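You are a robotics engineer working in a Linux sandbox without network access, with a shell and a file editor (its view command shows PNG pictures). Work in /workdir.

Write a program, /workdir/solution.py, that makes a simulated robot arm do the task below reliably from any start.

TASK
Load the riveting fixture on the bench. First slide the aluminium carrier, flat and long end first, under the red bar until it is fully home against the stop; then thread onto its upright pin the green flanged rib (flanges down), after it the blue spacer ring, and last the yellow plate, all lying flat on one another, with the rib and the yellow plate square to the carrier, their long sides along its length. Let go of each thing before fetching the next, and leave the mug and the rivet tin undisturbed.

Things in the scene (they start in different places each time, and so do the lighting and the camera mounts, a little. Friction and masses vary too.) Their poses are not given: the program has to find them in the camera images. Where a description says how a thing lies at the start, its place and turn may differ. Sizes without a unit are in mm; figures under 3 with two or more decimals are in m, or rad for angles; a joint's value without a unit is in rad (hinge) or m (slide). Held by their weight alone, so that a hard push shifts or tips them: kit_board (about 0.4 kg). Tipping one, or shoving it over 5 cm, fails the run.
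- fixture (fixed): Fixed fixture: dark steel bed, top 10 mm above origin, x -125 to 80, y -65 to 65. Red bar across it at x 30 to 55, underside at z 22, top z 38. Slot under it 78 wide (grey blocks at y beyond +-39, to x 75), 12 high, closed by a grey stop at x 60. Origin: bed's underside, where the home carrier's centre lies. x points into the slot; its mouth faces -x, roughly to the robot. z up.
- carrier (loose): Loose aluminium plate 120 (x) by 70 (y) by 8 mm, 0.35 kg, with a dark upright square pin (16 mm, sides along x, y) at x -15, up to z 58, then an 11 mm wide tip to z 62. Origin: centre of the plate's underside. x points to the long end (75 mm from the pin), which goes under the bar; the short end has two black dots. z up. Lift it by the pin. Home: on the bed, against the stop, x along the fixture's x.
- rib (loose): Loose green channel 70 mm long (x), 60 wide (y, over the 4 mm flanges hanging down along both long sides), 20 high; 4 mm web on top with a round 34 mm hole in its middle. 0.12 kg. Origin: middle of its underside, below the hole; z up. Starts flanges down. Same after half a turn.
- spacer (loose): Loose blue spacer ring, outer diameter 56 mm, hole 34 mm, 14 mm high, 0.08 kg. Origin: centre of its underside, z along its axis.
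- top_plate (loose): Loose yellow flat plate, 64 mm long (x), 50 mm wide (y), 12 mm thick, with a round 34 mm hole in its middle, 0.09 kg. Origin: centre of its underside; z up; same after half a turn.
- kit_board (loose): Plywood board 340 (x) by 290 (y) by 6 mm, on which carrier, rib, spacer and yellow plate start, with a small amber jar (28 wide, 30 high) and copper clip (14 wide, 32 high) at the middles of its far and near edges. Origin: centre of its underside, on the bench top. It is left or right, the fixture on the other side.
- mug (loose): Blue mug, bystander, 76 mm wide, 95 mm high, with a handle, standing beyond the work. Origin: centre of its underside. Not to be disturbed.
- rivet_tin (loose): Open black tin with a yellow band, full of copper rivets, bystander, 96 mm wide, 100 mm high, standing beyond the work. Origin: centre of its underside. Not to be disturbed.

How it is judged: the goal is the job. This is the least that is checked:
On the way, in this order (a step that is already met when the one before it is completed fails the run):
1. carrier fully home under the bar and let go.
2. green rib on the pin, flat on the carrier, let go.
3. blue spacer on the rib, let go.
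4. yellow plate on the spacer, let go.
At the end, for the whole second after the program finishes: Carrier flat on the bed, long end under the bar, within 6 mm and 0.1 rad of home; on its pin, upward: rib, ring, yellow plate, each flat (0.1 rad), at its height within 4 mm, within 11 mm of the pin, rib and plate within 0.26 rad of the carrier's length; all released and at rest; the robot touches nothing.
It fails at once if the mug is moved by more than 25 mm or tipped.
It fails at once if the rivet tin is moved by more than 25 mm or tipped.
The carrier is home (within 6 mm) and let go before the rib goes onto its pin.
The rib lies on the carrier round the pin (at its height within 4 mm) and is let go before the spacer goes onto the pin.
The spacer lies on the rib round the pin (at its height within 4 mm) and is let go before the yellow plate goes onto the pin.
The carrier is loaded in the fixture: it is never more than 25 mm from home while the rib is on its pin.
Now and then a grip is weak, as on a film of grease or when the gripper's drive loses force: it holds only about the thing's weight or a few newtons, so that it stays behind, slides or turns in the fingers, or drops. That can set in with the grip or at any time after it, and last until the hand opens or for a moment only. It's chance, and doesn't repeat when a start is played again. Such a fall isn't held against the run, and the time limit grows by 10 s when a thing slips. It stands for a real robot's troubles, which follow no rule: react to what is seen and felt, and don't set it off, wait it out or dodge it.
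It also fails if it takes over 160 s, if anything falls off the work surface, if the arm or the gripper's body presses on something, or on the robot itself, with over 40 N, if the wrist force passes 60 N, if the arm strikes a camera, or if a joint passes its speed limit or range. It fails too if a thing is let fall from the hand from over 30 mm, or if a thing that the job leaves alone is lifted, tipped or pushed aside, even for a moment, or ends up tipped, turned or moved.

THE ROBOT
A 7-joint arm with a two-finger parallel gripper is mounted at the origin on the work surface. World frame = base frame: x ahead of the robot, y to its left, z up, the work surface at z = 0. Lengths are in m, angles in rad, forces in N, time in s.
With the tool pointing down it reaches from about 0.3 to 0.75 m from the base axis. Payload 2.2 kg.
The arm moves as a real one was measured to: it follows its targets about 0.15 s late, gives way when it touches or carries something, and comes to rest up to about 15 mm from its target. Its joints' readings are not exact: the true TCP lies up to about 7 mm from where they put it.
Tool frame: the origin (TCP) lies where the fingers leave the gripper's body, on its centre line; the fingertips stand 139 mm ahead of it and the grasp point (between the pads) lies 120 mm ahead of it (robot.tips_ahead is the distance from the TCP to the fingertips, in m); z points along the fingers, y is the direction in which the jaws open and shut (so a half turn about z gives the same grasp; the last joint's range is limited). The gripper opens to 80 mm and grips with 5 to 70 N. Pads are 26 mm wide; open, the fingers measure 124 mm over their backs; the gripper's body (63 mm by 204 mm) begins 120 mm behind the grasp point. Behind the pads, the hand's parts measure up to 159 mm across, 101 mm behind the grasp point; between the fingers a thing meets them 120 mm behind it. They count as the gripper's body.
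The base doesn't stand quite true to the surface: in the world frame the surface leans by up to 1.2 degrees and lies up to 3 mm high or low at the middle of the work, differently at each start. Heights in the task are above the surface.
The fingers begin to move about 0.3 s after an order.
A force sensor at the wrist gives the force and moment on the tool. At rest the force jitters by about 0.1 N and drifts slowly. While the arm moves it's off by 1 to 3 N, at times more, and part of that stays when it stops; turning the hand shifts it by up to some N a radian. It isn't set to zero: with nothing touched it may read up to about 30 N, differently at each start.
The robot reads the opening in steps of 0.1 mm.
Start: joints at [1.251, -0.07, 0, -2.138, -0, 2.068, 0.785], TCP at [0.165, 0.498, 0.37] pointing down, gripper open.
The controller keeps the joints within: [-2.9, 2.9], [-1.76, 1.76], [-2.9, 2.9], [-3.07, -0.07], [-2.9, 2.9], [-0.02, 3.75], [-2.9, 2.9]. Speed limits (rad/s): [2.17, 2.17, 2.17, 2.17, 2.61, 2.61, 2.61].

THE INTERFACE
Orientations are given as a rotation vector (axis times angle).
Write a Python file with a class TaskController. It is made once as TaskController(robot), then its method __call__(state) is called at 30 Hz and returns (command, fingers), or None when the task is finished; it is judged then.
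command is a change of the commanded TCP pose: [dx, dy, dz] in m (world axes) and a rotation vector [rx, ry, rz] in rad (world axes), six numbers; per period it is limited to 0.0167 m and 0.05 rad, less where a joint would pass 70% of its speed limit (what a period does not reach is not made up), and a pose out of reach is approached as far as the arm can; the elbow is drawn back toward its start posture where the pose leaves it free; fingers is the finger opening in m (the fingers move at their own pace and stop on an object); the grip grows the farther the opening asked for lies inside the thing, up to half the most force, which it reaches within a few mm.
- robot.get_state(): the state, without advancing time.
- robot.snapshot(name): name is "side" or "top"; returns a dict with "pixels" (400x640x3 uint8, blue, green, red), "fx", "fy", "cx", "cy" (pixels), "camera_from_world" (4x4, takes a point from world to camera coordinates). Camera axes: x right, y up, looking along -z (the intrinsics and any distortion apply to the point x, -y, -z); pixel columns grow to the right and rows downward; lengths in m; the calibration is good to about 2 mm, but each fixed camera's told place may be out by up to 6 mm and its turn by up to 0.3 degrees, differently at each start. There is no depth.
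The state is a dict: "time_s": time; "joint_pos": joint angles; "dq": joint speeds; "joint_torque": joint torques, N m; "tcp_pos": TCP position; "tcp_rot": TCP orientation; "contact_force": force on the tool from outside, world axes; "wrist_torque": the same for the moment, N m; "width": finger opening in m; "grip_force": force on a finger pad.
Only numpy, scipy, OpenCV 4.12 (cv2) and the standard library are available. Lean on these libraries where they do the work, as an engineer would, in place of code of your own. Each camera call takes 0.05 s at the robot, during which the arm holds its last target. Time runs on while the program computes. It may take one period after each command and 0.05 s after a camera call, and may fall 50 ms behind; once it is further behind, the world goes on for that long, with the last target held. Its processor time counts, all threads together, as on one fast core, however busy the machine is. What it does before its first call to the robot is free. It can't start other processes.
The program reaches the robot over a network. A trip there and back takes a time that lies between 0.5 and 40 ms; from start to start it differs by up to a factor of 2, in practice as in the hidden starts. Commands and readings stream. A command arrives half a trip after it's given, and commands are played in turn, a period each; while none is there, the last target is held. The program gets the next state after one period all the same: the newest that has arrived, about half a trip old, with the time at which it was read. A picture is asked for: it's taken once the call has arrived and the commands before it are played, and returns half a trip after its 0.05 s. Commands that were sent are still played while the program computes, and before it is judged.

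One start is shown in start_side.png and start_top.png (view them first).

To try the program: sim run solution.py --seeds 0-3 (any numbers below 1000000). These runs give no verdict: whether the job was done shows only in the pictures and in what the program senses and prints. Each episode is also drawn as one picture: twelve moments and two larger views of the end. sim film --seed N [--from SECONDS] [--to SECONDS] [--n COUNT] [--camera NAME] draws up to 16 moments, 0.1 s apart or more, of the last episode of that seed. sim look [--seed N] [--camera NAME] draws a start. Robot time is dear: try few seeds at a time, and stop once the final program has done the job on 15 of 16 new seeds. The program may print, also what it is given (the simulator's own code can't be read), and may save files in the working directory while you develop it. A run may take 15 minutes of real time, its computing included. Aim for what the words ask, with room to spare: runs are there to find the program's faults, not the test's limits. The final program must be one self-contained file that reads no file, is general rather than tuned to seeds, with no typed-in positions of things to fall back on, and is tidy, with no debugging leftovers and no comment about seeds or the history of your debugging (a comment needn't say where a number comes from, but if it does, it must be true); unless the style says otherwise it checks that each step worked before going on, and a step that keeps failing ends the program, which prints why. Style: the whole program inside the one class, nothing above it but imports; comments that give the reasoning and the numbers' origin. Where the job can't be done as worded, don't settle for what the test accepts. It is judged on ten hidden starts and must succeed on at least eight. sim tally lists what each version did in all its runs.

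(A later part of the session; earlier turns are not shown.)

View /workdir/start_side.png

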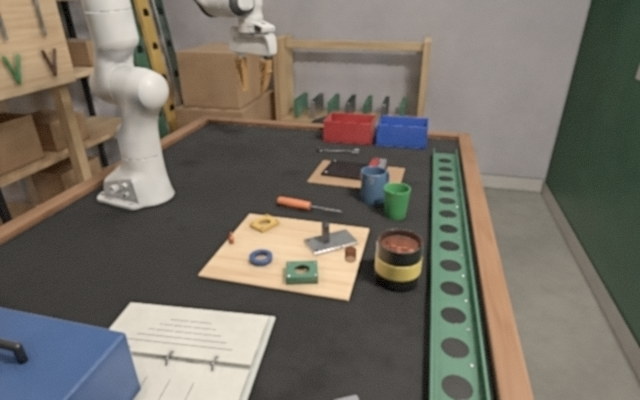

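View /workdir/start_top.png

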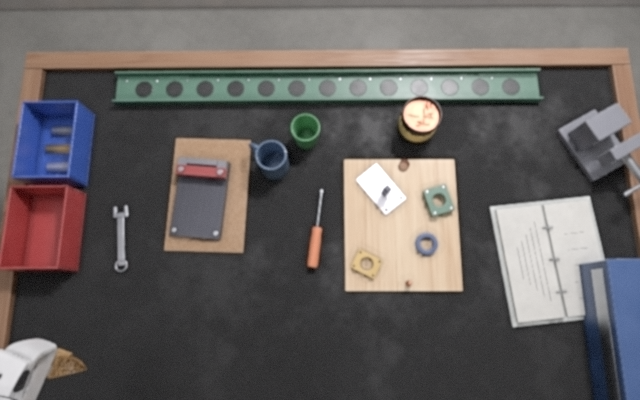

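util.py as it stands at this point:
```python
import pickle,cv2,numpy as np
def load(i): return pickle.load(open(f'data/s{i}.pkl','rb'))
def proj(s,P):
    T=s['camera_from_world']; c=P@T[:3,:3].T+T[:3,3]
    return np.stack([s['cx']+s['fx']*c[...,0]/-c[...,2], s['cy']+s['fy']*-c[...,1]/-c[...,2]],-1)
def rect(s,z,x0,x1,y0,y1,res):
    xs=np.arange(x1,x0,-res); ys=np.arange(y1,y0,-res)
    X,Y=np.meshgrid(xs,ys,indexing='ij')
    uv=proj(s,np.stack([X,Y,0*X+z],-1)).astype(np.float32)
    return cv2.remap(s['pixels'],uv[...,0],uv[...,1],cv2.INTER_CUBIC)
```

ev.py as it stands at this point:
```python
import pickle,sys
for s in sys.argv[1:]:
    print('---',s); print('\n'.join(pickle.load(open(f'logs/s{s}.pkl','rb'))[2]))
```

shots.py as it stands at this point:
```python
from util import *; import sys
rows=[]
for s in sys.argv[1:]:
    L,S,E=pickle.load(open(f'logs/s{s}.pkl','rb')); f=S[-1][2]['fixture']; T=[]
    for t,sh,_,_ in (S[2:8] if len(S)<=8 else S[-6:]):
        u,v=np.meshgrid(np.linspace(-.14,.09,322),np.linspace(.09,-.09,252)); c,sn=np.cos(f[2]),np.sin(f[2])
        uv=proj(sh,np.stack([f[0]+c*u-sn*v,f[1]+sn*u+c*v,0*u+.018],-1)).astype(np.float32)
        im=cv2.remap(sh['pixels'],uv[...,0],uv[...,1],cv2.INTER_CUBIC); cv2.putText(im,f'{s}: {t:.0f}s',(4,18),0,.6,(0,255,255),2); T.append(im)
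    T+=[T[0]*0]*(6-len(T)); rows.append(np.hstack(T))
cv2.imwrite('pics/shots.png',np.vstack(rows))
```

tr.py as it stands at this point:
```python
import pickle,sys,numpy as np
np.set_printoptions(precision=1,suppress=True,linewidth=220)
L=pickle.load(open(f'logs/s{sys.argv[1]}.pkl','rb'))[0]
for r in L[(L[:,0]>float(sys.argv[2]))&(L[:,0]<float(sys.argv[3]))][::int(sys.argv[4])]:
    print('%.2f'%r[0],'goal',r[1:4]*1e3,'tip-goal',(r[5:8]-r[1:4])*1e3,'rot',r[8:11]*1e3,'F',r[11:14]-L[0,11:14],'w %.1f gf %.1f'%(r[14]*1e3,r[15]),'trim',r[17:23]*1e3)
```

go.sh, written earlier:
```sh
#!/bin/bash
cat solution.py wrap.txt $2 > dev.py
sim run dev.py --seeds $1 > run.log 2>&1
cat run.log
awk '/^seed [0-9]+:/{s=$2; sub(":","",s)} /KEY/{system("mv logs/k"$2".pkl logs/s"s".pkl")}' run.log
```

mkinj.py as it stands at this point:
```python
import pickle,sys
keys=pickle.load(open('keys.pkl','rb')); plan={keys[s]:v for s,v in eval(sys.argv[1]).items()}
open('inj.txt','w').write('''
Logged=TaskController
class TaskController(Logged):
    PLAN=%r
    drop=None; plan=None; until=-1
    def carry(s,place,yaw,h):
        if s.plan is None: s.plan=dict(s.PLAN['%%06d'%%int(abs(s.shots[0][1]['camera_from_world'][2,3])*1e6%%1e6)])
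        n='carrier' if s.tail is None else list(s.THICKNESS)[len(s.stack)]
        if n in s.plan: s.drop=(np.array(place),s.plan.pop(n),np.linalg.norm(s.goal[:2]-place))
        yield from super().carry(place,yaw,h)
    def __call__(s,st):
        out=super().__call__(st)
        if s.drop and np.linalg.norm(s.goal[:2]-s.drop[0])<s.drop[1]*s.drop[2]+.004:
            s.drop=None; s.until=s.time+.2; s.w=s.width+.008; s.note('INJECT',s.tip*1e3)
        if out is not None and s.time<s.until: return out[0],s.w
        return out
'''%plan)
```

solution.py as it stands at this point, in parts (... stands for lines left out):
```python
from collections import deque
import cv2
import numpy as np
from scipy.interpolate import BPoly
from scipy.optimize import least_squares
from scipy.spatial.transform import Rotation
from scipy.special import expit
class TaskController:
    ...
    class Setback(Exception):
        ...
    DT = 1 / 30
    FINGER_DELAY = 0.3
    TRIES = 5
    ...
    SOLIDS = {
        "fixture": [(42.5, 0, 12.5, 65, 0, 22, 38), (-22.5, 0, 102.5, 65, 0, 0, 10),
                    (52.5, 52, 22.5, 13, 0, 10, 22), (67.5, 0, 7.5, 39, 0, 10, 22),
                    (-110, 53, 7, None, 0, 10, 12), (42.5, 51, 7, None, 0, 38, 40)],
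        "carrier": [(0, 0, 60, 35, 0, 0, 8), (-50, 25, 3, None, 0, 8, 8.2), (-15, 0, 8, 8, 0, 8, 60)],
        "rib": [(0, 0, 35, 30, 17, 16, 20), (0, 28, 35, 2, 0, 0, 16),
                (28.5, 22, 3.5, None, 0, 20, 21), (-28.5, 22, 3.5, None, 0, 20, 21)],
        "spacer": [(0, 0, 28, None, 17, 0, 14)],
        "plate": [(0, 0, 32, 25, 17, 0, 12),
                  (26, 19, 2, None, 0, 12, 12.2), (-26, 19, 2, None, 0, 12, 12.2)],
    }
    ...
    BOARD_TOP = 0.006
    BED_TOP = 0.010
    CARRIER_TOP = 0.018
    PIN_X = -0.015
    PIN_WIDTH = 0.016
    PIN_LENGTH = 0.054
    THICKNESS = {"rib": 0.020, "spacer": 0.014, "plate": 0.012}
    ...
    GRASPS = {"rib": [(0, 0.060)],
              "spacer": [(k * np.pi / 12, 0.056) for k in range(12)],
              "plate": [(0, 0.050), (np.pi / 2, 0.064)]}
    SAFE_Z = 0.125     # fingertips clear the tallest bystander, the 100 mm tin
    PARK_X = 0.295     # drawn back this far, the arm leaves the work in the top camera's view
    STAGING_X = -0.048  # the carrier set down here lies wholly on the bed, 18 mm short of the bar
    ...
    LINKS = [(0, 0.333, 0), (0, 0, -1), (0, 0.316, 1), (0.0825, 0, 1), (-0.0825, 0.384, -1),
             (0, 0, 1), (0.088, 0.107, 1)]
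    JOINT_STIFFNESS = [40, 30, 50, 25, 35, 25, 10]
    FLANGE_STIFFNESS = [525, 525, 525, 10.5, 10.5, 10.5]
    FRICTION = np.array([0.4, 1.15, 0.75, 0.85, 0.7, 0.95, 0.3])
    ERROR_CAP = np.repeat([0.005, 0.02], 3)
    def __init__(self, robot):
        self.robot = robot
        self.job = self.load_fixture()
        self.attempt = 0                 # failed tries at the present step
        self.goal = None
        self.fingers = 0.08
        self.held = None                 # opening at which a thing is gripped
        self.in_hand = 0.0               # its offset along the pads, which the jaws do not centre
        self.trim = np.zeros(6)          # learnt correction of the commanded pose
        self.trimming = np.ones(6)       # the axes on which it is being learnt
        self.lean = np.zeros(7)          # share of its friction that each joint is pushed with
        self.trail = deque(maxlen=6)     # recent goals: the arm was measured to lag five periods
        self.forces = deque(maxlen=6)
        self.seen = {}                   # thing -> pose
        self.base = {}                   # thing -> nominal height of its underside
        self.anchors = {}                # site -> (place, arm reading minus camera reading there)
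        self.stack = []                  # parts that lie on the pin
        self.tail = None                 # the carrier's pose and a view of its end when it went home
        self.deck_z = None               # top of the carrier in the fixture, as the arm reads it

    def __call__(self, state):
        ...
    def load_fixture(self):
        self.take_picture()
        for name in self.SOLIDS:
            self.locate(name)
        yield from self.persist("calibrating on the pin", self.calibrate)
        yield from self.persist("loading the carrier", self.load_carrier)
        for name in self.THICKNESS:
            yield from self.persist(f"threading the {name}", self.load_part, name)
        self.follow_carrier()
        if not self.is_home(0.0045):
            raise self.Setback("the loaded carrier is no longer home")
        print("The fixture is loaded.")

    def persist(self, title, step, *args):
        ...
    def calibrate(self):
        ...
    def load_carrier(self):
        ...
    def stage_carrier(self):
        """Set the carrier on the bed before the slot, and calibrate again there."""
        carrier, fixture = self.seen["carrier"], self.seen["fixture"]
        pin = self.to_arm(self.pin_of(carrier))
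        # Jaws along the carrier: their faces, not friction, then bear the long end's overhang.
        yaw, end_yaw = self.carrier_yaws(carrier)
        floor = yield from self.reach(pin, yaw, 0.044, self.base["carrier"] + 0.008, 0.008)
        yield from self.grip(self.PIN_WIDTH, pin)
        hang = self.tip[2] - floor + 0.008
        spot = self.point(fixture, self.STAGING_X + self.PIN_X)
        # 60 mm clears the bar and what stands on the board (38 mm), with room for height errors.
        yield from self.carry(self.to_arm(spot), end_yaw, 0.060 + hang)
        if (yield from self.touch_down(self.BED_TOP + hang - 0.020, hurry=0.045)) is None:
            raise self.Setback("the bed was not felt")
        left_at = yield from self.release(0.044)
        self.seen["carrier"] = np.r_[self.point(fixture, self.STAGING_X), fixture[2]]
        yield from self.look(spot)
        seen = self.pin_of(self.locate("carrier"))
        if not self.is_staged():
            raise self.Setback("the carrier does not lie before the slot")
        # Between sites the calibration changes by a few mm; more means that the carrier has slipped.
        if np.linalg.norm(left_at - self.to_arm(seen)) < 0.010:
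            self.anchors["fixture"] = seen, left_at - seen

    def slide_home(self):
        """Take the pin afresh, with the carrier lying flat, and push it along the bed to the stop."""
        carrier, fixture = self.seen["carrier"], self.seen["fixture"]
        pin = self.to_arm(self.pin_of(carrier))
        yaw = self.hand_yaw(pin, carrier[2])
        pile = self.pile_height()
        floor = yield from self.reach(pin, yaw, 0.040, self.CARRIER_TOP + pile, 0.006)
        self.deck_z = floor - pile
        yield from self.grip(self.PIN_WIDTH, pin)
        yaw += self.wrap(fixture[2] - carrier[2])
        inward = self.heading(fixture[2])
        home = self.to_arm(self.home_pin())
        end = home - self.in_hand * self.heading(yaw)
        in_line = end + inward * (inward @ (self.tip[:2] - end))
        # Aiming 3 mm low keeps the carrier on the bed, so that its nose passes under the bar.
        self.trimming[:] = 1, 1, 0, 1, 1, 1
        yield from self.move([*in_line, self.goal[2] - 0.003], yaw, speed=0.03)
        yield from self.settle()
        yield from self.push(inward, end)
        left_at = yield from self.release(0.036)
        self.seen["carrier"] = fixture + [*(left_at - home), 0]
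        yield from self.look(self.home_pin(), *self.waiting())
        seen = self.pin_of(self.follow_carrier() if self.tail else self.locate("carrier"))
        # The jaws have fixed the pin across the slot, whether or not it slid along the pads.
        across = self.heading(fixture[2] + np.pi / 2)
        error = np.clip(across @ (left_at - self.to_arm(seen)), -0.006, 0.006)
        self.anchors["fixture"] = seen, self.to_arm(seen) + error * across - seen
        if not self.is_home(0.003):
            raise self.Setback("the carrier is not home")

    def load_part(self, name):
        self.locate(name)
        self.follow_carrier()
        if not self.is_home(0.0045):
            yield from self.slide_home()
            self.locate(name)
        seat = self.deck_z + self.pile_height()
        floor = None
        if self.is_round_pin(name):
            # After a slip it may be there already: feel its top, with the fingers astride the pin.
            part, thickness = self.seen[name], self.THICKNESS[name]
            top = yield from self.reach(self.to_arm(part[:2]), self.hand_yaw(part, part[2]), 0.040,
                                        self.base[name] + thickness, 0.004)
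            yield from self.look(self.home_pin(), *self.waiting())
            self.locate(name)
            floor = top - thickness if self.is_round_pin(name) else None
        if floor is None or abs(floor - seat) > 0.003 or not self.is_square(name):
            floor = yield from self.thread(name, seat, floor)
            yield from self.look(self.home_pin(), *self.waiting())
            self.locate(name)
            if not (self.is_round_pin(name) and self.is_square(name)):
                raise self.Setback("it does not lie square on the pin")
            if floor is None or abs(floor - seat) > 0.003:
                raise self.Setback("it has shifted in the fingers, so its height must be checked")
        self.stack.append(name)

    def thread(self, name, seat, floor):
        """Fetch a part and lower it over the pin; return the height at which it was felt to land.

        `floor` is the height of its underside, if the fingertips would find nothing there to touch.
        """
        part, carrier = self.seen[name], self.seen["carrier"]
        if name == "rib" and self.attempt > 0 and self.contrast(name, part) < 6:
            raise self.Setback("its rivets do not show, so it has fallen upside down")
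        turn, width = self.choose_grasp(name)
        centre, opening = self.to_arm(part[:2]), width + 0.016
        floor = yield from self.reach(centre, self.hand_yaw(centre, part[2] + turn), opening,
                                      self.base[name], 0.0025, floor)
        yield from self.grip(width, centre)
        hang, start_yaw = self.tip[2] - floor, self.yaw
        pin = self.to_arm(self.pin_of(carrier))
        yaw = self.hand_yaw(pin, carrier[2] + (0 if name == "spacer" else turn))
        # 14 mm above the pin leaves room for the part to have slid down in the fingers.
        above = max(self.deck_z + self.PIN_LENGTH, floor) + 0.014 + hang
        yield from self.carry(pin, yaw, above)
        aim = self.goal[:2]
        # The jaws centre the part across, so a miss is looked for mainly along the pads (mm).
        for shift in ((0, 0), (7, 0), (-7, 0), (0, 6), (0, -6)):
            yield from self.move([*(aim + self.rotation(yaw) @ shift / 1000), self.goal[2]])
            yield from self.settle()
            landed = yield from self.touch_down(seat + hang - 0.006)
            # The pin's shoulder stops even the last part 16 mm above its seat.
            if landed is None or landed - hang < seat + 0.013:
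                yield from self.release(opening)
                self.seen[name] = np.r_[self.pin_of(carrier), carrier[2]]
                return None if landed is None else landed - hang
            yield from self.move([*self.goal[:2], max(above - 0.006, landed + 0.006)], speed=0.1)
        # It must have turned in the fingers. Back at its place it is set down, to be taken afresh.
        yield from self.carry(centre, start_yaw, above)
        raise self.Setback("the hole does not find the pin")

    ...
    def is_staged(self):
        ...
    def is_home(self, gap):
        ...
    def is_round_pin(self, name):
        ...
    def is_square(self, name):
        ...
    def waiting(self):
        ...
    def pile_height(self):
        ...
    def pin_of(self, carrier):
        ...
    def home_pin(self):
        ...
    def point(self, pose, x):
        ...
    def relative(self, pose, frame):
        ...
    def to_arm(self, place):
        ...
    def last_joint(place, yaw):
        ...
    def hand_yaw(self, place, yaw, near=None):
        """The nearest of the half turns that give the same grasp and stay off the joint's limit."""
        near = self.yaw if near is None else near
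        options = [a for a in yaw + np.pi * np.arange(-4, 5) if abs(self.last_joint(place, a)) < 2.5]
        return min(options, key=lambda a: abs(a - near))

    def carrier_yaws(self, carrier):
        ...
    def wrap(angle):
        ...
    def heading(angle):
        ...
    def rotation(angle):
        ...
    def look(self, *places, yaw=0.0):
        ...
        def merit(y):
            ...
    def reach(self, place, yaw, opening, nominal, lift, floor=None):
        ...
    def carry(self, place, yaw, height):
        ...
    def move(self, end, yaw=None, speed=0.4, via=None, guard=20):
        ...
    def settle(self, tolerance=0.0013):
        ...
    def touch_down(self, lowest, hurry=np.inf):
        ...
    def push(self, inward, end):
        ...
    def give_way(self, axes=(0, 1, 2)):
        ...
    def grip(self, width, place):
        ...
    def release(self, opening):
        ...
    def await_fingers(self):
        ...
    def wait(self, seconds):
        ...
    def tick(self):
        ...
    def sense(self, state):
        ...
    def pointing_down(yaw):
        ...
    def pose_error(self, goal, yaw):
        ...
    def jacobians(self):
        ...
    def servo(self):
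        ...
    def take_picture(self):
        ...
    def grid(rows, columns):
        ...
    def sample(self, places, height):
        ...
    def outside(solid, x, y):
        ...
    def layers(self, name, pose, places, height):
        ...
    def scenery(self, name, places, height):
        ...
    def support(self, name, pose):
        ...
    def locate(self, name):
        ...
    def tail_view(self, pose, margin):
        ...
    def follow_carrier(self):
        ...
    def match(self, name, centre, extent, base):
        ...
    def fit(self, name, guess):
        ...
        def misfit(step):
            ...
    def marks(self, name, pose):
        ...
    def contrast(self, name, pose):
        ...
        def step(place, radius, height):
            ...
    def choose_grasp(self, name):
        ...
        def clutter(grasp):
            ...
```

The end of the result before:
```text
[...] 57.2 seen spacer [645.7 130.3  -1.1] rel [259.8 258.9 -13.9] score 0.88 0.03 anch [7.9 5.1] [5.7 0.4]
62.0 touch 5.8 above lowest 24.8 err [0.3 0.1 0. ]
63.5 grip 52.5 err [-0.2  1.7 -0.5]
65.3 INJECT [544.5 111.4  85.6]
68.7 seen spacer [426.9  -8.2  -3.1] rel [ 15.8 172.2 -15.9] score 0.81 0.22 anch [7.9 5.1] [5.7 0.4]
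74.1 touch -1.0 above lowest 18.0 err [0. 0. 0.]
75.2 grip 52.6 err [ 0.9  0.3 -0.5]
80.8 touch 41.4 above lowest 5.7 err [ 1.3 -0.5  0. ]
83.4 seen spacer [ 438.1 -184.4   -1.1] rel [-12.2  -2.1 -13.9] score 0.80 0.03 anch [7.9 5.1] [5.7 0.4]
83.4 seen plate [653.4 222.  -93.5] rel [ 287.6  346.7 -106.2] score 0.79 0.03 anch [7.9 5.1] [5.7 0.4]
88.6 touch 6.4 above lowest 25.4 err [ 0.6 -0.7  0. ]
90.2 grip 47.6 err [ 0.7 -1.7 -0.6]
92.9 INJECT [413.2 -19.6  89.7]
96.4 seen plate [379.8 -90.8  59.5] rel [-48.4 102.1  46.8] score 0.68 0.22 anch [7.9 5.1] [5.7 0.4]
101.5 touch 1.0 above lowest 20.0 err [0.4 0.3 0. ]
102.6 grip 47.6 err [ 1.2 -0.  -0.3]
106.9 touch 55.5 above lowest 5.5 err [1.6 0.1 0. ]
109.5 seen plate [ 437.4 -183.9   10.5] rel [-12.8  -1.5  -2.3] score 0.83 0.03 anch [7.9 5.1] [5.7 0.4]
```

```bash
cd /workdir; sim film --seed 56 --from 54.2 --to 55.7 --n 12 --camera side; python3 -c "
from util import *
L,S,E=pickle.load(open('logs/s56.pkl','rb'))
cv2.imwrite('pics/r.png',rect(S[-1][1],.02,.28,.62,-.35,.1,.0005))"
```

View /workdir/pics/r.png

View /workdir/pics/film_76_56.png

```text
picture: /workdir/pics/part_0_56.png
```

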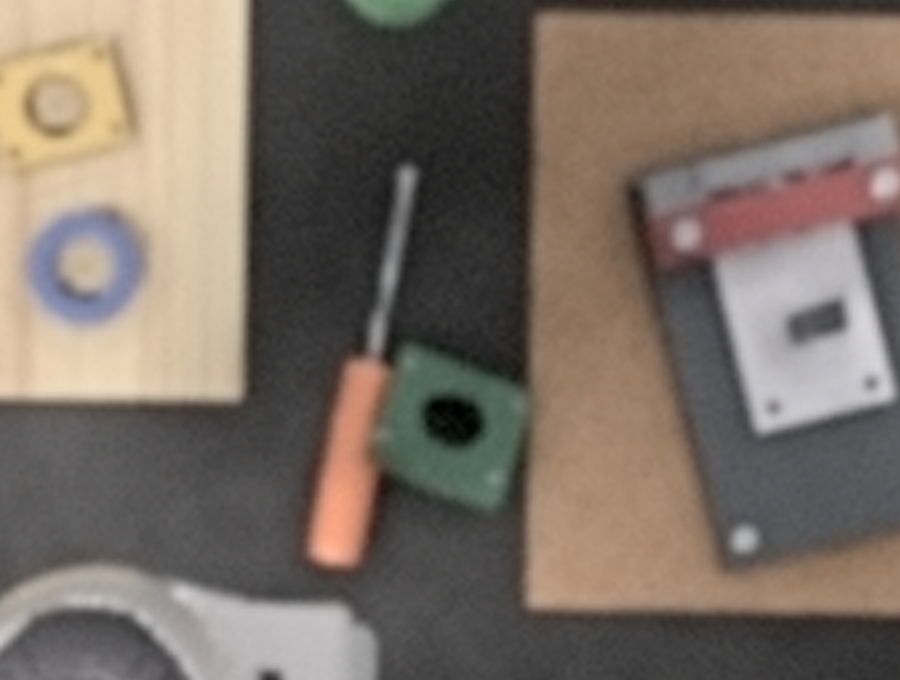

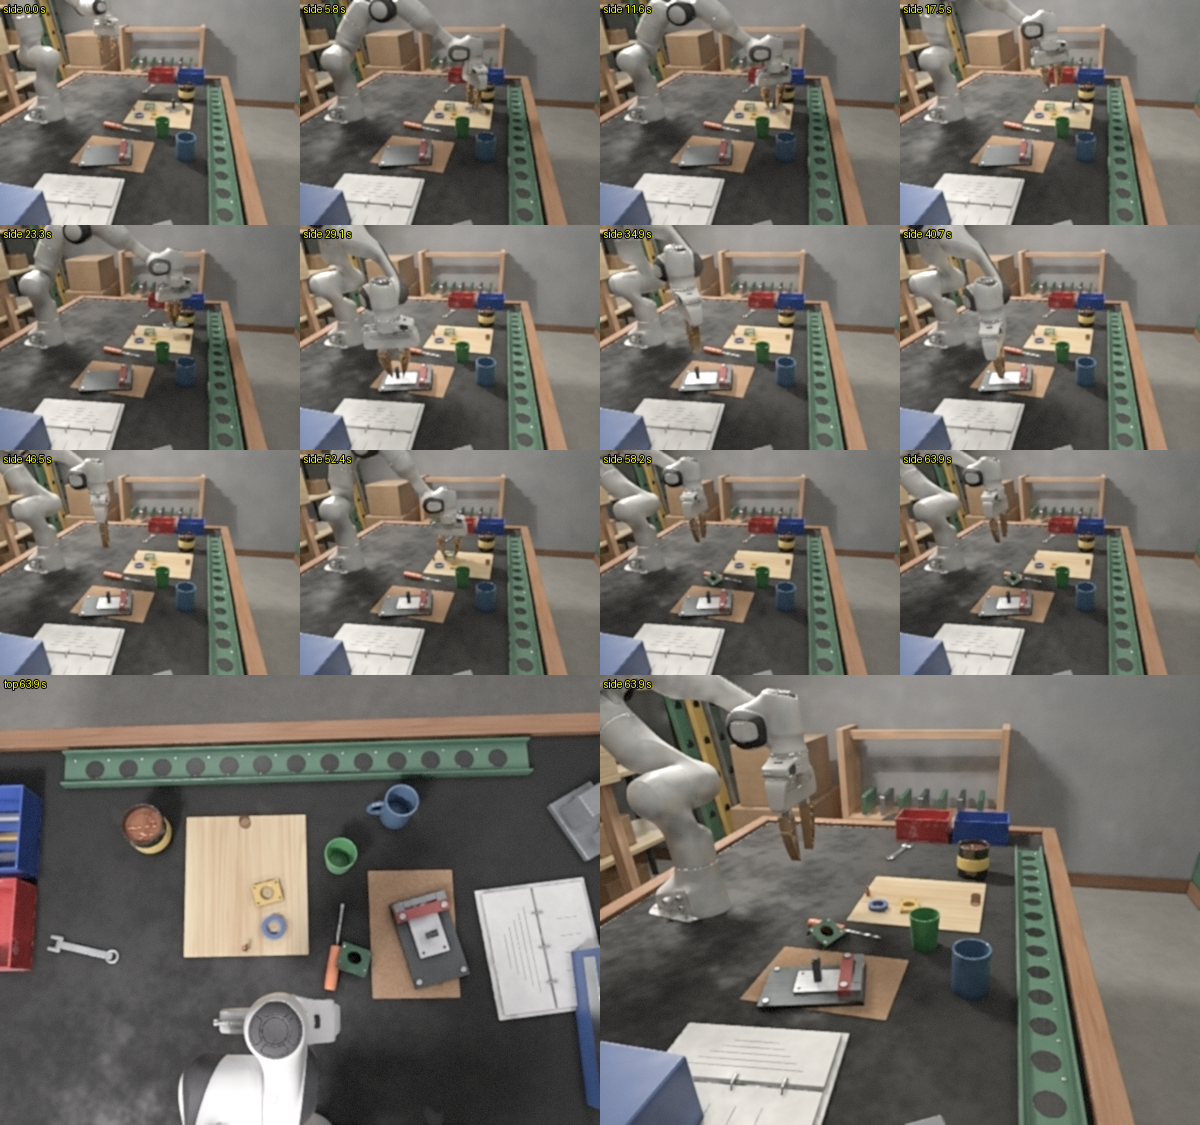

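```bash
cd /workdir; python3 - <<'E'
s=open('solution.py').read()
def rep(a,b):
    global s
    assert s.count(a)==1,(a,s.count(a)); s=s.replace(a,b)
def span(a,b,new):
    global s
    i=s.index(a); j=s.index(b,i); s=s[:i]+new+s[j:]
span('''        if name == "rib" and self.attempt''',"        turn, width = self.choose","")
rep('''        self.stack.append(name)
''','''        if name == "rib" and self.attempt > 0 and self.contrast(name, self.seen[name]) < 6:
            raise self.Setback("its rivets do not show, so a fall has left it upside down")
        self.stack.append(name)
''')
rep('''        for name in self.SOLIDS:
            self.locate(name)
''','''        self.start = {name: self.locate(name) for name in self.SOLIDS}
''')
rep("        self.base = {} ","        self.start = {}                  # thing -> pose in the first picture\n        self.base = {} ")
rep("        hang, start_yaw = self.tip[2] - floor, self.yaw\n","        hang = self.tip[2] - floor\n")
rep('''            # The pin's shoulder stops even the last part 16 mm above its seat.
            if landed is None or landed - hang < seat + 0.013:''','''            # The pin's shoulder stops the plate 16 mm above its seat, the others 30 mm or more.
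            # Lower than that the hole is round the pin, and a crooked part settles when let go.
            if landed is None or landed - hang < seat + (0.013 if name == "plate" else 0.022):''')
rep('''        # It must have turned in the fingers. Back at its place it is set down, to be taken afresh.
        yield from self.carry(centre, start_yaw, above)
''','''        # It must sit badly in the fingers. Back on the board it is set down, to be taken afresh.
        self.seen[name] = self.start[name]
        yield from self.carry(self.to_arm(self.start[name][:2]),
                              self.hand_yaw(self.start[name], self.start[name][2] + turn), above)
''')
rep('''        in_line = end + inward * (inward @ (self.tip[:2] - end))
''','''        # A nose that has caught at the slot's mouth, 30 mm from home, is first drawn clear of it.
        short = inward @ (end - self.tip[:2])
        in_line = end - inward * (max(short, 0.038) if short > 0.025 else short)
''')
rep('''"""The nearest of the half turns that give the same grasp and stay off the joint's limit."""''','''"""Of the half turns that give the same grasp, a near one that keeps joint 7 off its limits."""''')
rep("key=lambda a: abs(a - near))","key=lambda a: abs(a - near) + 0.7 * abs(self.last_joint(place, a)))")
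open('solution.py','w').write(s)
w=open('wrap.txt').read()
w+='''    def release(s,o):
        h=s.held; p=yield from super().release(o)
        if h and s.tail: s.note('left',(p-s.to_arm(s.pin_of(s.seen['carrier'])))@s.rotation(s.seen['fixture'][2])*1e3)
        return p
'''
open('wrap.txt','w').write(w)
m=open('mkinj.py').read()
m=m.replace("        yield from super().carry(place,yaw,h)\n","""        if 'miss'+n in s.plan: place=place+s.rotation(yaw)@s.plan.pop('miss'+n)/1000
        yield from super().carry(place,yaw,h)
    def slide_home(s):
        if 'jam' in s.plan:
            a,b=s.anchors['fixture']; s.anchors['fixture']=a,b+s.rotation(s.seen['fixture'][2])@[0,s.plan.pop('jam')/1000]
        yield from super().slide_home()
""")
open('mkinj.py','w').write(m)
E
python3 mkinj.py "{56:dict(rib=.6,plate=0),20:dict(jam=7,missspacer=(9,0)),41:dict(missrib=(-10,0),missplate=(0,10)),50:dict(spacer=0,missplate=(17,0))}"; ./go.sh 56,20,41,50 inj.txt;  python3 ev.py 56 20 41 50 | grep -v "^0.0" | grep -v follow | awk '$1>30||/---/' | cut -c1-120; python3 shots.py 56 20 41 50
```

View /workdir/pics/shots.png

```text
seed 56: ran (104.82 s, 1.31 s of it while the program computed)
  peaks (forces smoothed over 0.04 s; joint_speed as a share of its limit): {'wrist_N': 11.99, 'joint_speed': 0.65}
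  printed:
    52.9 s, threading the rib: it has slipped from the fingers
    95.1 s, threading the plate: it has slipped from the fingers
    The fixture is loaded.
    KEY 115140
seed 20: ran (113.62 s, 1.2 s of it while the program computed)
  peaks (forces smoothed over 0.04 s; joint_speed as a share of its limit): {'wrist_N': 14.93, 'joint_speed': 0.65}
  printed:
    8.7 s, calibrating on the pin: the grip is only 9 N
    52.2 s, loading the carrier: the carrier is not home
    The fixture is loaded.
    KEY 102685
seed 41: ran (98.43 s, 1.19 s of it while the program computed)
  peaks (forces smoothed over 0.04 s; joint_speed as a share of its limit): {'wrist_N': 12.96, 'joint_speed': 0.63}
  printed:
    The fixture is loaded.
    KEY 074085
seed 50: ran (137.88 s, 0.93 s of it while the program computed)
  peaks (forces smoothed over 0.04 s; joint_speed as a share of its limit): {'wrist_N': 12.79, 'joint_speed': 0.7}
  printed:
    70.0 s, threading the spacer: it has slipped from the fingers
    111.2 s, threading the plate: the hole does not find the pin
    The fixture is loaded.
    KEY 077623
seed 20 drawn, picture: /workdir/pics/film_80_20.png
seed 41 drawn, picture: /workdir/pics/film_80_41.png
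seed 50 drawn, picture: /workdir/pics/film_80_50.png
seed 56 drawn, picture: /workdir/pics/film_80_56.png
4 run
--- 56
32.3 seen carrier [ 427.8 -309.9   13.6] rel [-45.2  -0.2  -0.6] score 0.87 0.03 anch [1.8 3.7]
36.4 touch 27.7 above lowest 34.7 err [ 0.5 -0.4  0. ]
37.7 grip 13.9 err [ 0.3 -0.7  0.5]
40.6 pushed -1.0
43.4 seen carrier [ 471.3 -299.1   14.3] rel [-0.4 -0.4  0.1] score 0.79 0.03 anch [1.8 3.7] [-0.3  2.7]
43.4 seen rib [520.2 169.5 -83.4] rel [161.9 441.9 -97.6] score 0.91 0.03 anch [1.8 3.7] [-0.2  2.9]
48.9 touch 6.4 above lowest 25.4 err [ 0.4 -0.6  0. ]
50.0 grip 57.9 err [ 0.6  0.8 -1.2]
52.1 INJECT [424.5  46.   95.3]
55.7 seen rib [ 405.5 -126.    70.9] rel [-21.7 183.5  56.7] score 0.66 0.22 anch [1.8 3.7] [-0.2  2.9]
60.6 touch 3.9 above lowest 22.9 err [0.3 0.3 0. ]
61.7 grip 58.1 err [ 0.9  0.2 -0.6]
67.8 touch 29.0 above lowest 5.4 err [ 0.9 -0.2  0. ]
68.6 left [ 0.9 -0.4]
70.5 seen rib [ 457.4 -300.1   14.7] rel [-14.1   2.    0.5] score 0.79 0.03 anch [1.8 3.7] [-0.2  2.9]
70.5 seen spacer [486.7  58.1  -3.4] rel [102.1 342.1 -17.6] score 0.92 0.03 anch [1.8 3.7] [-0.2  2.9]
74.6 touch 7.8 above lowest 26.8 err [ 0.3 -0.   0. ]
75.7 grip 52.8 err [ 0.7  0.2 -1. ]
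81.8 touch 48.9 above lowest 5.7 err [ 0.9 -0.4  0. ]
82.6 left [ 1.  -0.6]
84.5 seen spacer [ 457.9 -301.5    2.5] rel [-13.9   0.5 -11.7] score 0.78 0.03 anch [1.8 3.7] [-0.2  2.9]
84.5 seen plate [568.8  71.4 -76.6] rel [185.  334.9 -90.8] score 0.80 0.03 anch [1.8 3.7] [-0.2  2.9]
90.0 touch 7.3 above lowest 26.3 err [ 0.2 -0.1  0. ]
91.2 grip 47.6 err [ 0.7  0.3 -1.2]
94.3 INJECT [ 432.5 -292.6  100.1]
97.9 seen plate [ 459.1 -299.3   19. ] rel [-12.3   2.4   4.8] score 0.80 0.22 anch [1.8 3.7] [-0.2  2.9]
101.1 touch 73.6 above lowest 34.6 err [0.5 0.3 0. ]
103.3 seen plate [ 460.5 -299.8   19. ] rel [-11.1   1.5   4.8] score 0.81 0.03 anch [1.8 3.7] [-0.2  2.9]
--- 20
31.4 grip 13.7 err [0.5 0.  0.5]
37.5 touch 29.1 above lowest 22.6 err [ 2.5 -0.1  0. ]
41.2 seen carrier [559.  193.6  -4.8] rel [-48.5  -1.5   0.1] score 0.84 0.03 anch [1.5 2.7]
45.6 touch 20.8 above lowest 27.8 err [ 0.3 -0.3  0. ]
47.2 grip 13.8 err [ 0.4 -1.  -0.3]
49.4 pushed -30.3
52.2 seen carrier [578.9 199.   -4.3] rel [-29.2   5.6   0.5] score 0.84 0.03 anch [1.5 2.7] [ 5.9 11. ]
53.7 seen carrier [578.7 199.   -4.2] rel [-29.3   5.6   0.6] score 0.84 0.03 anch [1.5 2.7] [5.8 4.9]
58.2 touch 21.2 above lowest 28.2 err [0.1 0.  0. ]
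59.6 grip 13.7 err [ 0.4 -0.1  0. ]
62.9 pushed -0.8
65.8 seen carrier [607.3 192.3  -5.3] rel [-0.3  1.3 -0.5] score 0.83 0.03 anch [1.5 2.7] [5.8 4.9]
65.8 seen rib [ 371.6 -242.9    6.5] rel [-198.7 -452.1   11.3] score 0.91 0.03 anch [1.5 2.7] [5.7 2.5]
70.5 touch 8.6 above lowest 27.6 err [ 0.5 -0.5  0. ]
71.5 grip 57.3 err [ 0.5  0.2 -0.4]
79.1 touch 23.5 above lowest 6.3 err [0.6 1.7 0. ]
79.9 left [0.6 1.7]
82.0 seen rib [595.2 194.7  -5.5] rel [-12.6   2.6  -0.7] score 0.71 0.03 anch [1.5 2.7] [5.7 2.5]
82.0 seen spacer [443.8 -51.3   1.1] rel [-142.8 -255.2    6. ] score 0.93 0.03 anch [1.5 2.7] [5.7 2.5]
87.3 touch 6.9 above lowest 25.9 err [ 1.4 -0.4  0. ]
88.7 grip 50.7 err [ 0.3 -0.1 -0.7]
94.9 touch 43.4 above lowest 6.4 err [-0.9  0.   0. ]
95.7 left [ 8.2 -0.1]
97.8 seen spacer [597.8 193.5  -1.3] rel [-9.9  1.7  3.5] score 0.76 0.03 anch [1.5 2.7] [5.7 2.5]
97.8 seen plate [533.3 -93.1 -66.2] rel [ -50.1 -289.3  -61.4] score 0.81 0.03 anch [1.5 2.7] [5.7 2.5]
102.3 touch 9.1 above lowest 28.1 err [0.3 0.3 0. ]
103.5 grip 46.2 err [ 0.7 -1.  -0.4]
109.3 touch 58.0 above lowest 6.7 err [ 0.6 -1.   0. ]
110.2 left [ 0.7 -0.6]
112.2 seen plate [595.2 193.6  -5.4] rel [-12.5   1.6  -0.6] score 0.78 0.03 anch [1.5 2.7] [5.7 2.5]
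--- 41
32.5 touch 28.1 above lowest 35.1 err [ 0.5 -0.3  0. ]
33.7 grip 13.8 err [ 0.6 -0.8  0.6]
36.8 pushed -1.6
39.6 seen carrier [ 551.4 -205.9   -5.9] rel [ 0.1 -0.8 -0. ] score 0.74 0.03 anch [10.1 -3.9] [ 6.9 -6.5]
39.6 seen rib [601.6 164.6 -13.2] rel [ 12.  372.9  -7.3] score 0.90 0.03 anch [10.1 -3.9] [ 7.1 -6.4]
44.5 touch 7.0 above lowest 26.0 err [ 0.5 -0.7  0. ]
45.5 grip 57.3 err [ 0.4  1.3 -0.7]
51.8 touch 63.6 above lowest 39.7 err [ 0.8 -0.4  0. ]
55.5 touch 30.3 above lowest 6.5 err [ 0.5 -0.2  0. ]
56.4 left [-2.5 -0.2]
58.3 seen rib [ 533.9 -203.6   -6.2] rel [-17.5  -0.3  -0.3] score 0.78 0.03 anch [10.1 -3.9] [ 7.1 -6.4]
58.3 seen spacer [600.3 311.4  -1.1] rel [ -4.2 518.7   4.7] score 0.89 0.03 anch [10.1 -3.9] [ 7.1 -6.4]
63.7 touch 3.9 above lowest 22.9 err [-0.7  1.5  0. ]
64.9 grip 50.4 err [ 1.  -1.9 -0.6]
72.5 touch 49.8 above lowest 5.9 err [0.7 0.5 0. ]
73.3 left [0.6 0.5]
75.2 seen spacer [ 536.4 -208.7    2.3] rel [-14.5  -5.2   8.2] score 0.78 0.03 anch [10.1 -3.9] [ 7.1 -6.4]
75.2 seen plate [438.5 305.5 -16.5] rel [-164.7  496.3  -10.6] score 0.82 0.03 anch [10.1 -3.9] [ 7.1 -6.4]
80.1 touch 3.3 above lowest 22.3 err [ 0.4 -0.2  0. ]
81.2 grip 46.2 err [-0.   1.  -0.7]
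86.9 touch 84.1 above lowest 26.3 err [0.4 0.8 0. ]
88.4 touch 83.8 above lowest 25.9 err [ 0.1 -0.6  0. ]
90.3 touch 83.5 above lowest 25.7 err [1.  0.1 0. ]
92.0 touch 84.1 above lowest 26.2 err [-0.1 -0.9  0. ]
94.3 touch 64.3 above lowest 6.5 err [ 0.6 -0.3  0. ]
95.2 left [0.7 3.8]
97.0 seen plate [ 538.4 -201.4   -5.5] rel [-13.3   2.3   0.4] score 0.78 0.03 anch [10.1 -3.9] [ 7.1 -6.4]
--- 50
32.2 seen carrier [ 358.4 -255.7   -7.5] rel [-45.2   6.   -0.5] score 0.83 0.03 anch [11.2  7.2]
36.5 touch 20.6 above lowest 27.6 err [ 1. -0.  0.]
38.1 grip 14.8 err [ 0.4  0.  -0. ]
41.5 pushed 0.8
44.3 seen carrier [ 402.  -268.4   -6.9] rel [-0.4 -1.2  0.2] score 0.80 0.03 anch [11.2  7.2] [8.2 1.5]
44.3 seen rib [474.1 206.4  54.9] rel [ 12.8 478.9  62. ] score 0.91 0.03 anch [11.2  7.2] [8.7 2.1]
48.8 touch 8.3 above lowest 27.3 err [ 0.6 -0.6  0. ]
49.9 grip 57.4 err [ 0.3  1.1 -0.9]
57.3 touch 21.0 above lowest 4.8 err [ 1.  -0.4  0. ]
58.1 left [ 1.  -0.3]
60.1 seen rib [ 389.9 -267.7   -6.4] rel [-12.5  -1.9   0.6] score 0.76 0.03 anch [11.2  7.2] [8.7 2.1]
60.1 seen spacer [401.  313.6   1.2] rel [-72.9 576.2   8.2] score 0.91 0.03 anch [11.2  7.2] [8.7 2.1]
64.5 touch 10.1 above lowest 29.1 err [ 0.9 -0.3  0. ]
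65.7 grip 50.4 err [-0.8  1.1 -0.8]
69.3 INJECT [ 387.5 -249.2   91.8]
72.9 seen spacer [ 391.1 -269.8   60.5] rel [-11.   -3.9  67.5] score 0.80 0.22 anch [11.2  7.2] [8.7 2.1]
76.8 touch 53.5 above lowest 26.5 err [0.6 0.1 0. ]
79.5 seen spacer [ 391.2 -269.8   -1.1] rel [-10.9  -3.9   5.9] score 0.79 0.03 anch [11.2  7.2] [8.7 2.1]
79.5 seen plate [442.8 403.9 -51.1] rel [-42.6 671.1 -44. ] score 0.79 0.03 anch [11.2  7.2] [8.7 2.1]
83.8 slow settle 2.0 [ -1.9   9.9   0.5   8.9   8.2 -11.2]
85.5 touch 11.0 above lowest 30.0 err [ 0.5 -3.9  0. ]
87.7 slow settle 2.0 [ 0.4  1.7  1.1 -2.3 -1.9 -0.2]
88.6 grip 47.8 err [-1.6  0.2 -0.9]
94.9 slow settle 2.0 [  0.1   1.5  -0.1  -4.5  -0.1 -10.2]
96.3 touch 73.4 above lowest 23.2 err [ 0.2 -1.7  0. ]
97.8 touch 72.9 above lowest 22.7 err [ 0.9 -1.6  0. ]
100.1 touch 69.4 above lowest 19.2 err [-0.2 -1.3  0. ]
102.6 slow settle 2.0 [-0.1  2.2 -0.3 -1.1 -0.6  0.7]
103.3 touch 73.6 above lowest 23.4 err [ 0.2 -2.3  0. ]
105.8 slow settle 2.0 [-0.3  1.8 -0.4 -0.8  0.5  1.7]
106.5 touch 73.3 above lowest 23.1 err [ 0.5 -2.   0. ]
115.0 touch 12.5 above lowest 22.5 err [ 0.1 -1.8  0. ]
118.0 seen plate [443.8 403.6 -49.9] rel [-41.5 670.8 -42.8] score 0.76 0.03 anch [11.2  7.2] [8.7 2.1]
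122.4 touch 11.3 above lowest 30.3 err [-0.1 -2.6  0. ]
124.3 slow settle 1.7 [-0.7  1.2  0.6 -0.5  2.2  2.7]
125.0 grip 46.2 err [ 0.3 -1.  -0.5]
131.3 slow settle 2.0 [-0.2  2.  -0.  -3.3  0.1 -0.4]
133.7 touch 55.4 above lowest 4.9 err [ 0.8 -2.   0. ]
134.6 left [ 1.1 -2. ]
136.4 seen plate [ 390.4 -268.2   -7. ] rel [-12.   -2.4   0. ] score 0.75 0.03 anch [11.2  7.2] [8.7 2.1]
```

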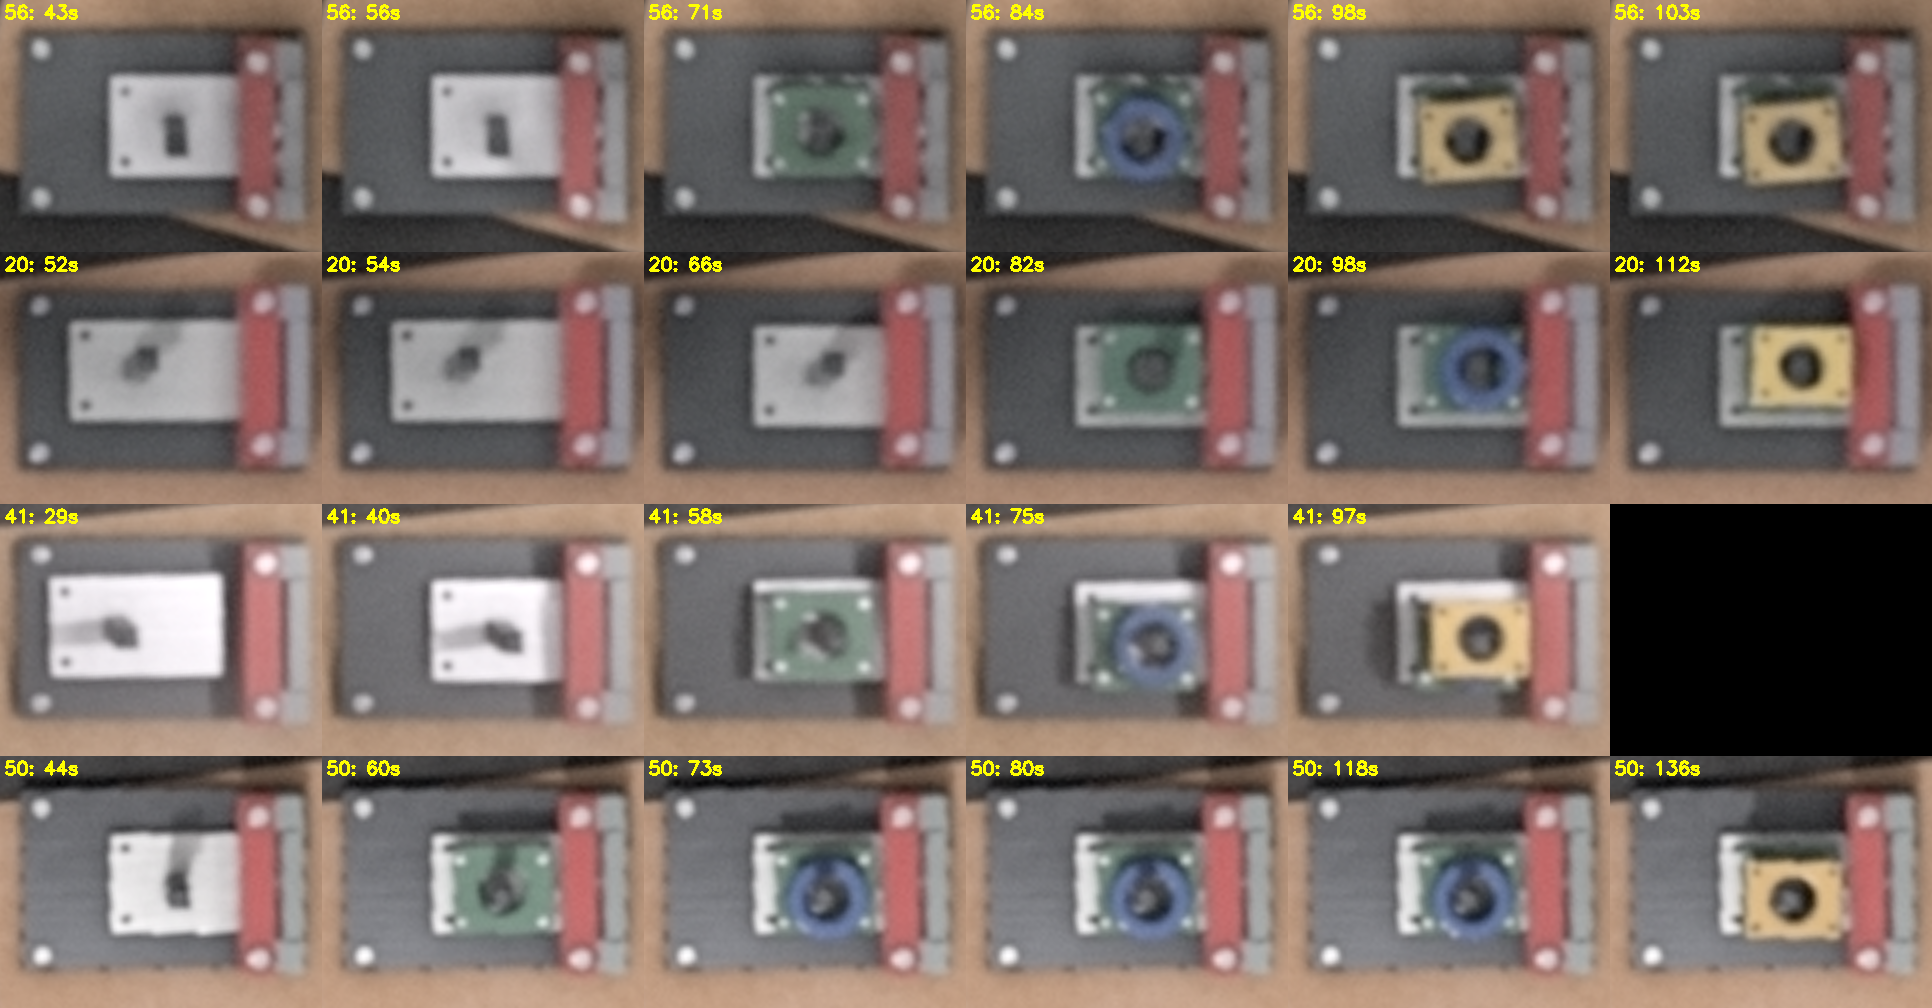

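```bash
cd /workdir; python3 tr.py 41 72.2 74.2 2 | cut -c1-135; python3 - <<'E'
import pickle,numpy as np
np.set_printoptions(precision=2,suppress=True)
for s in (56,20,41,50,27,39,34):
    L=pickle.load(open(f'/workdir/logs/s{s}.pkl','rb'))[0]; dq=np.abs(L[3:,23:30]-L[:-3,23:30])/(L[3:,0]-L[:-3,0])[:,None]/[2.17,2.17,2.17,2.17,2.61,2.61,2.61]
    print(s,dq.max(0),L[:,23:30].min(0),L[:,23:30].max(0),np.abs(L[:,17:20]).max(0)*1e3)
E
```

```text
72.22 goal [ 544.6 -210.9   48. ] tip-goal [0.2 0.7 4.2] rot [-3.1  1.4 -1.3] F [-0.3 -0.6 -1.2] w 50.4 gf 35.0 trim [-2.6  0.4  2.2 -2
72.29 goal [ 544.6 -210.9   46.3] tip-goal [0.2 0.6 4.2] rot [-3.   1.4 -0.5] F [-0.3 -0.4 -0.6] w 50.4 gf 35.1 trim [-2.6  0.3  2.2 -3
72.36 goal [ 544.6 -210.9   46.3] tip-goal [0.5 0.6 3.5] rot [-2.5  2.4  1.4] F [-1.1 -0.1  3.5] w 50.4 gf 35.8 trim [-2.6  0.3  2.2 -3
72.42 goal [ 544.6 -210.9   46.3] tip-goal [0.7 0.5 3.5] rot [-2.4  3.   3.1] F [-1.2 -0.2  3.5] w 50.4 gf 35.8 trim [-2.6  0.3  2.2 -3
72.49 goal [ 544.6 -210.9   49.8] tip-goal [0.7 0.5 0. ] rot [-2.5  3.1  4. ] F [-0.7 -0.1  3.6] w 50.4 gf 35.8 trim [-2.6  0.3  2.2 -3
72.56 goal [ 544.6 -210.9   49.8] tip-goal [ 0.7  0.5 -0. ] rot [-1.7  2.7  3.7] F [-0.7  0.1  3.7] w 50.4 gf 35.8 trim [-2.6  0.3  2.2
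72.62 goal [ 544.6 -210.9   49.8] tip-goal [ 0.7  0.5 -0. ] rot [-0.2  2.   2.9] F [-0.6  0.2  3.1] w 50.4 gf 35.8 trim [-2.6  0.3  2.2
72.69 goal [ 544.6 -210.9   49.8] tip-goal [ 0.7  0.5 -0. ] rot [0.9 1.5 2.5] F [-0.5  0.1  2.9] w 50.4 gf 35.8 trim [-2.6  0.3  2.2 -3
72.76 goal [ 544.6 -210.9   49.8] tip-goal [ 0.7  0.5 -0. ] rot [1.4 1.3 2.3] F [-0.4  0.   3. ] w 50.4 gf 35.8 trim [-2.6  0.3  2.2 -3
72.83 goal [ 544.6 -210.9   49.8] tip-goal [ 0.7  0.5 -0.1] rot [1.4 1.3 2.2] F [-0.6  0.3  3.5] w 51.8 gf 18.5 trim [-2.6  0.3  2.2 -3
72.89 goal [ 544.6 -210.9   49.8] tip-goal [ 0.8  0.8 -0.1] rot [0.8 1.4 1.9] F [-0.3  0.1  1.7] w 56.7 gf 1.1 trim [-2.6  0.3  2.2 -3.
72.96 goal [ 544.6 -210.9   49.8] tip-goal [ 0.9  1.1 -0.1] rot [0.4 1.5 1.7] F [-0.1  0.5  1.9] w 62.9 gf 1.1 trim [-2.6  0.3  2.2 -3.
73.03 goal [ 544.6 -210.9   49.8] tip-goal [ 0.9  1.2 -0.2] rot [0.3 1.5 1.6] F [0.2 1.1 2. ] w 69.0 gf 1.3 trim [-2.6  0.3  2.2 -3.7 -
73.09 goal [ 544.6 -210.9   49.8] tip-goal [ 1.   1.5 -0.2] rot [-0.1  1.6  1.4] F [-0.   0.8  2.5] w 71.2 gf 1.3 trim [-2.6  0.3  2.2 
73.16 goal [ 544.6 -210.9   49.8] tip-goal [ 1.1  1.7 -0.2] rot [-0.4  1.6  1.4] F [-0.1  0.9  2.5] w 71.8 gf 1.4 trim [-2.6  0.3  2.2 
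73.22 goal [ 544.6 -210.9   49.8] tip-goal [ 1.1  1.8 -0.2] rot [-0.5  1.6  1.4] F [-0.1  0.7  2.5] w 72.0 gf 1.4 trim [-2.6  0.3  2.2 
73.29 goal [ 544.6 -210.9   49.8] tip-goal [ 1.1  1.8 -0.3] rot [-0.6  1.6  1.5] F [-0.3  0.9  2.6] w 72.0 gf 1.5 trim [-2.6  0.3  2.2 
73.36 goal [ 544.6 -210.9   52.7] tip-goal [ 1.   1.8 -3.1] rot [-0.6  1.6  1.5] F [-0.1  0.9  2.7] w 72.0 gf 1.5 trim [-2.8  0.1  2.2 
73.42 goal [ 544.6 -210.9   60.4] tip-goal [  1.    1.8 -10.8] rot [-0.7  1.5  1.5] F [-0.1  0.7  2.7] w 72.0 gf 1.5 trim [-2.9 -0.1  2
73.49 goal [ 544.6 -210.9   71.3] tip-goal [  1.1   1.7 -21.6] rot [-0.4  1.7  1. ] F [-0.   1.   1.6] w 72.0 gf 1.3 trim [-2.9 -0.1  2
73.56 goal [ 544.6 -210.9   84.1] tip-goal [  1.4   1.  -32.7] rot [ 1.9  2.9 -0.7] F [-0.3  0.2 -1.4] w 72.0 gf 0.0 trim [-2.9 -0.1  2
73.62 goal [ 544.6 -210.9   97.3] tip-goal [  1.8  -0.7 -41.3] rot [ 5.4  3.8 -1.6] F [-0.8  0.9 -1.6] w 72.0 gf 0.0 trim [-2.9 -0.1  2
73.69 goal [ 544.6 -210.9  109.3] tip-goal [  3.   -2.5 -44.7] rot [ 7.5  4.7 -1.7] F [-0.4  0.7 -1.9] w 72.0 gf 0.0 trim [-2.9 -0.1  2
73.76 goal [ 544.6 -210.9  118.8] tip-goal [  4.7  -3.8 -41.4] rot [ 8.3  6.2 -1.7] F [-0.5  0.1 -2.1] w 72.0 gf 0.0 trim [-2.9 -0.1  2
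73.83 goal [ 544.6 -210.9  124.3] tip-goal [  5.8  -4.3 -31.8] rot [ 8.3  7.7 -1.8] F [-0.6 -0.1 -1. ] w 72.0 gf 0.0 trim [-2.9 -0.1  2
73.89 goal [ 544.  -210.5  125.1] tip-goal [  6.5  -4.4 -17.4] rot [ 7.8  8.8 -1.5] F [-0.4 -1.6  1.3] w 72.0 gf 0.0 trim [-3.1  0.1  2
73.96 goal [ 539.1 -207.6  125.8] tip-goal [10.4 -6.6 -5.2] rot [7.1 9.5 0.5] F [ 0.3 -0.2  0.6] w 72.0 gf 0.0 trim [-3.6  0.5  2.8 -2.
74.03 goal [ 530.  -202.1  127. ] tip-goal [ 17.9 -11.3   2.2] rot [6.3 9.3 4.4] F [ 0.4 -0.2  1.7] w 72.0 gf 0.0 trim [-3.8  0.6  2.7 
74.09 goal [ 517.2 -194.4  128.8] tip-goal [ 28.5 -17.8   3.9] rot [4.7 7.2 9.8] F [ 0.8 -0.8  1.6] w 72.0 gf 0.0 trim [-3.8  0.6  2.7 
74.16 goal [ 501.4 -184.8  131.1] tip-goal [ 40.  -25.1   0.2] rot [ 2.7  2.  15.3] F [ 0.9 -1.8  0.3] w 72.0 gf 0.0 trim [-3.8  0.6  2
56 [0.23 0.61 0.27 0.65 0.2  0.24 0.53] [-0.72 -0.81 -0.35 -2.92 -0.13  2.07 -1.72] [ 1.25  0.66  0.38 -1.63  0.3   2.75  1.02] [3.24 3.07 5.61]
20 [0.32 0.65 0.3  0.61 0.23 0.23 0.63] [-0.62 -0.77 -0.66 -2.92 -0.26  2.07 -1.66] [ 1.25  0.52  0.35 -1.83  0.2   2.72  1.76] [9.07 2.51 5.69]
41 [0.25 0.63 0.28 0.56 0.22 0.27 0.51] [-0.48 -0.8  -0.37 -2.93 -0.17  2.07 -1.13] [ 1.25  0.69  0.49 -1.61  0.19  2.69  1.76] [5.21 3.41 6.03]
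50 [0.42 0.61 0.43 0.6  0.52 0.29 0.7 ] [-0.57 -0.83 -0.55 -2.93 -0.34  2.07 -0.88] [ 1.25  0.56  1.05 -1.8   0.4   2.7   2.57] [11.49 25.    5.3 ]
27 [0.36 0.62 0.22 0.66 0.19 0.25 0.51] [-0.39 -0.8  -0.63 -2.94 -0.28  2.07 -2.16] [ 1.25  0.66  0.3  -1.58  0.13  2.67  2.21] [8.65 3.17 5.5 ]
39 [0.33 0.65 0.25 0.58 0.18 0.22 0.64] [-0.56 -0.77 -0.63 -2.93 -0.24  2.07 -2.03] [ 1.25  0.61  0.33 -1.73  0.2   2.7   2.85] [3.49 2.94 5.71]
34 [0.23 0.65 0.26 0.6  0.26 0.29 0.65] [-0.39 -0.81 -0.32 -2.93 -0.14  2.07 -0.77] [ 1.25  0.73  0.4  -1.54  0.19  2.79  2.14] [3.63 2.79 5.19]
```

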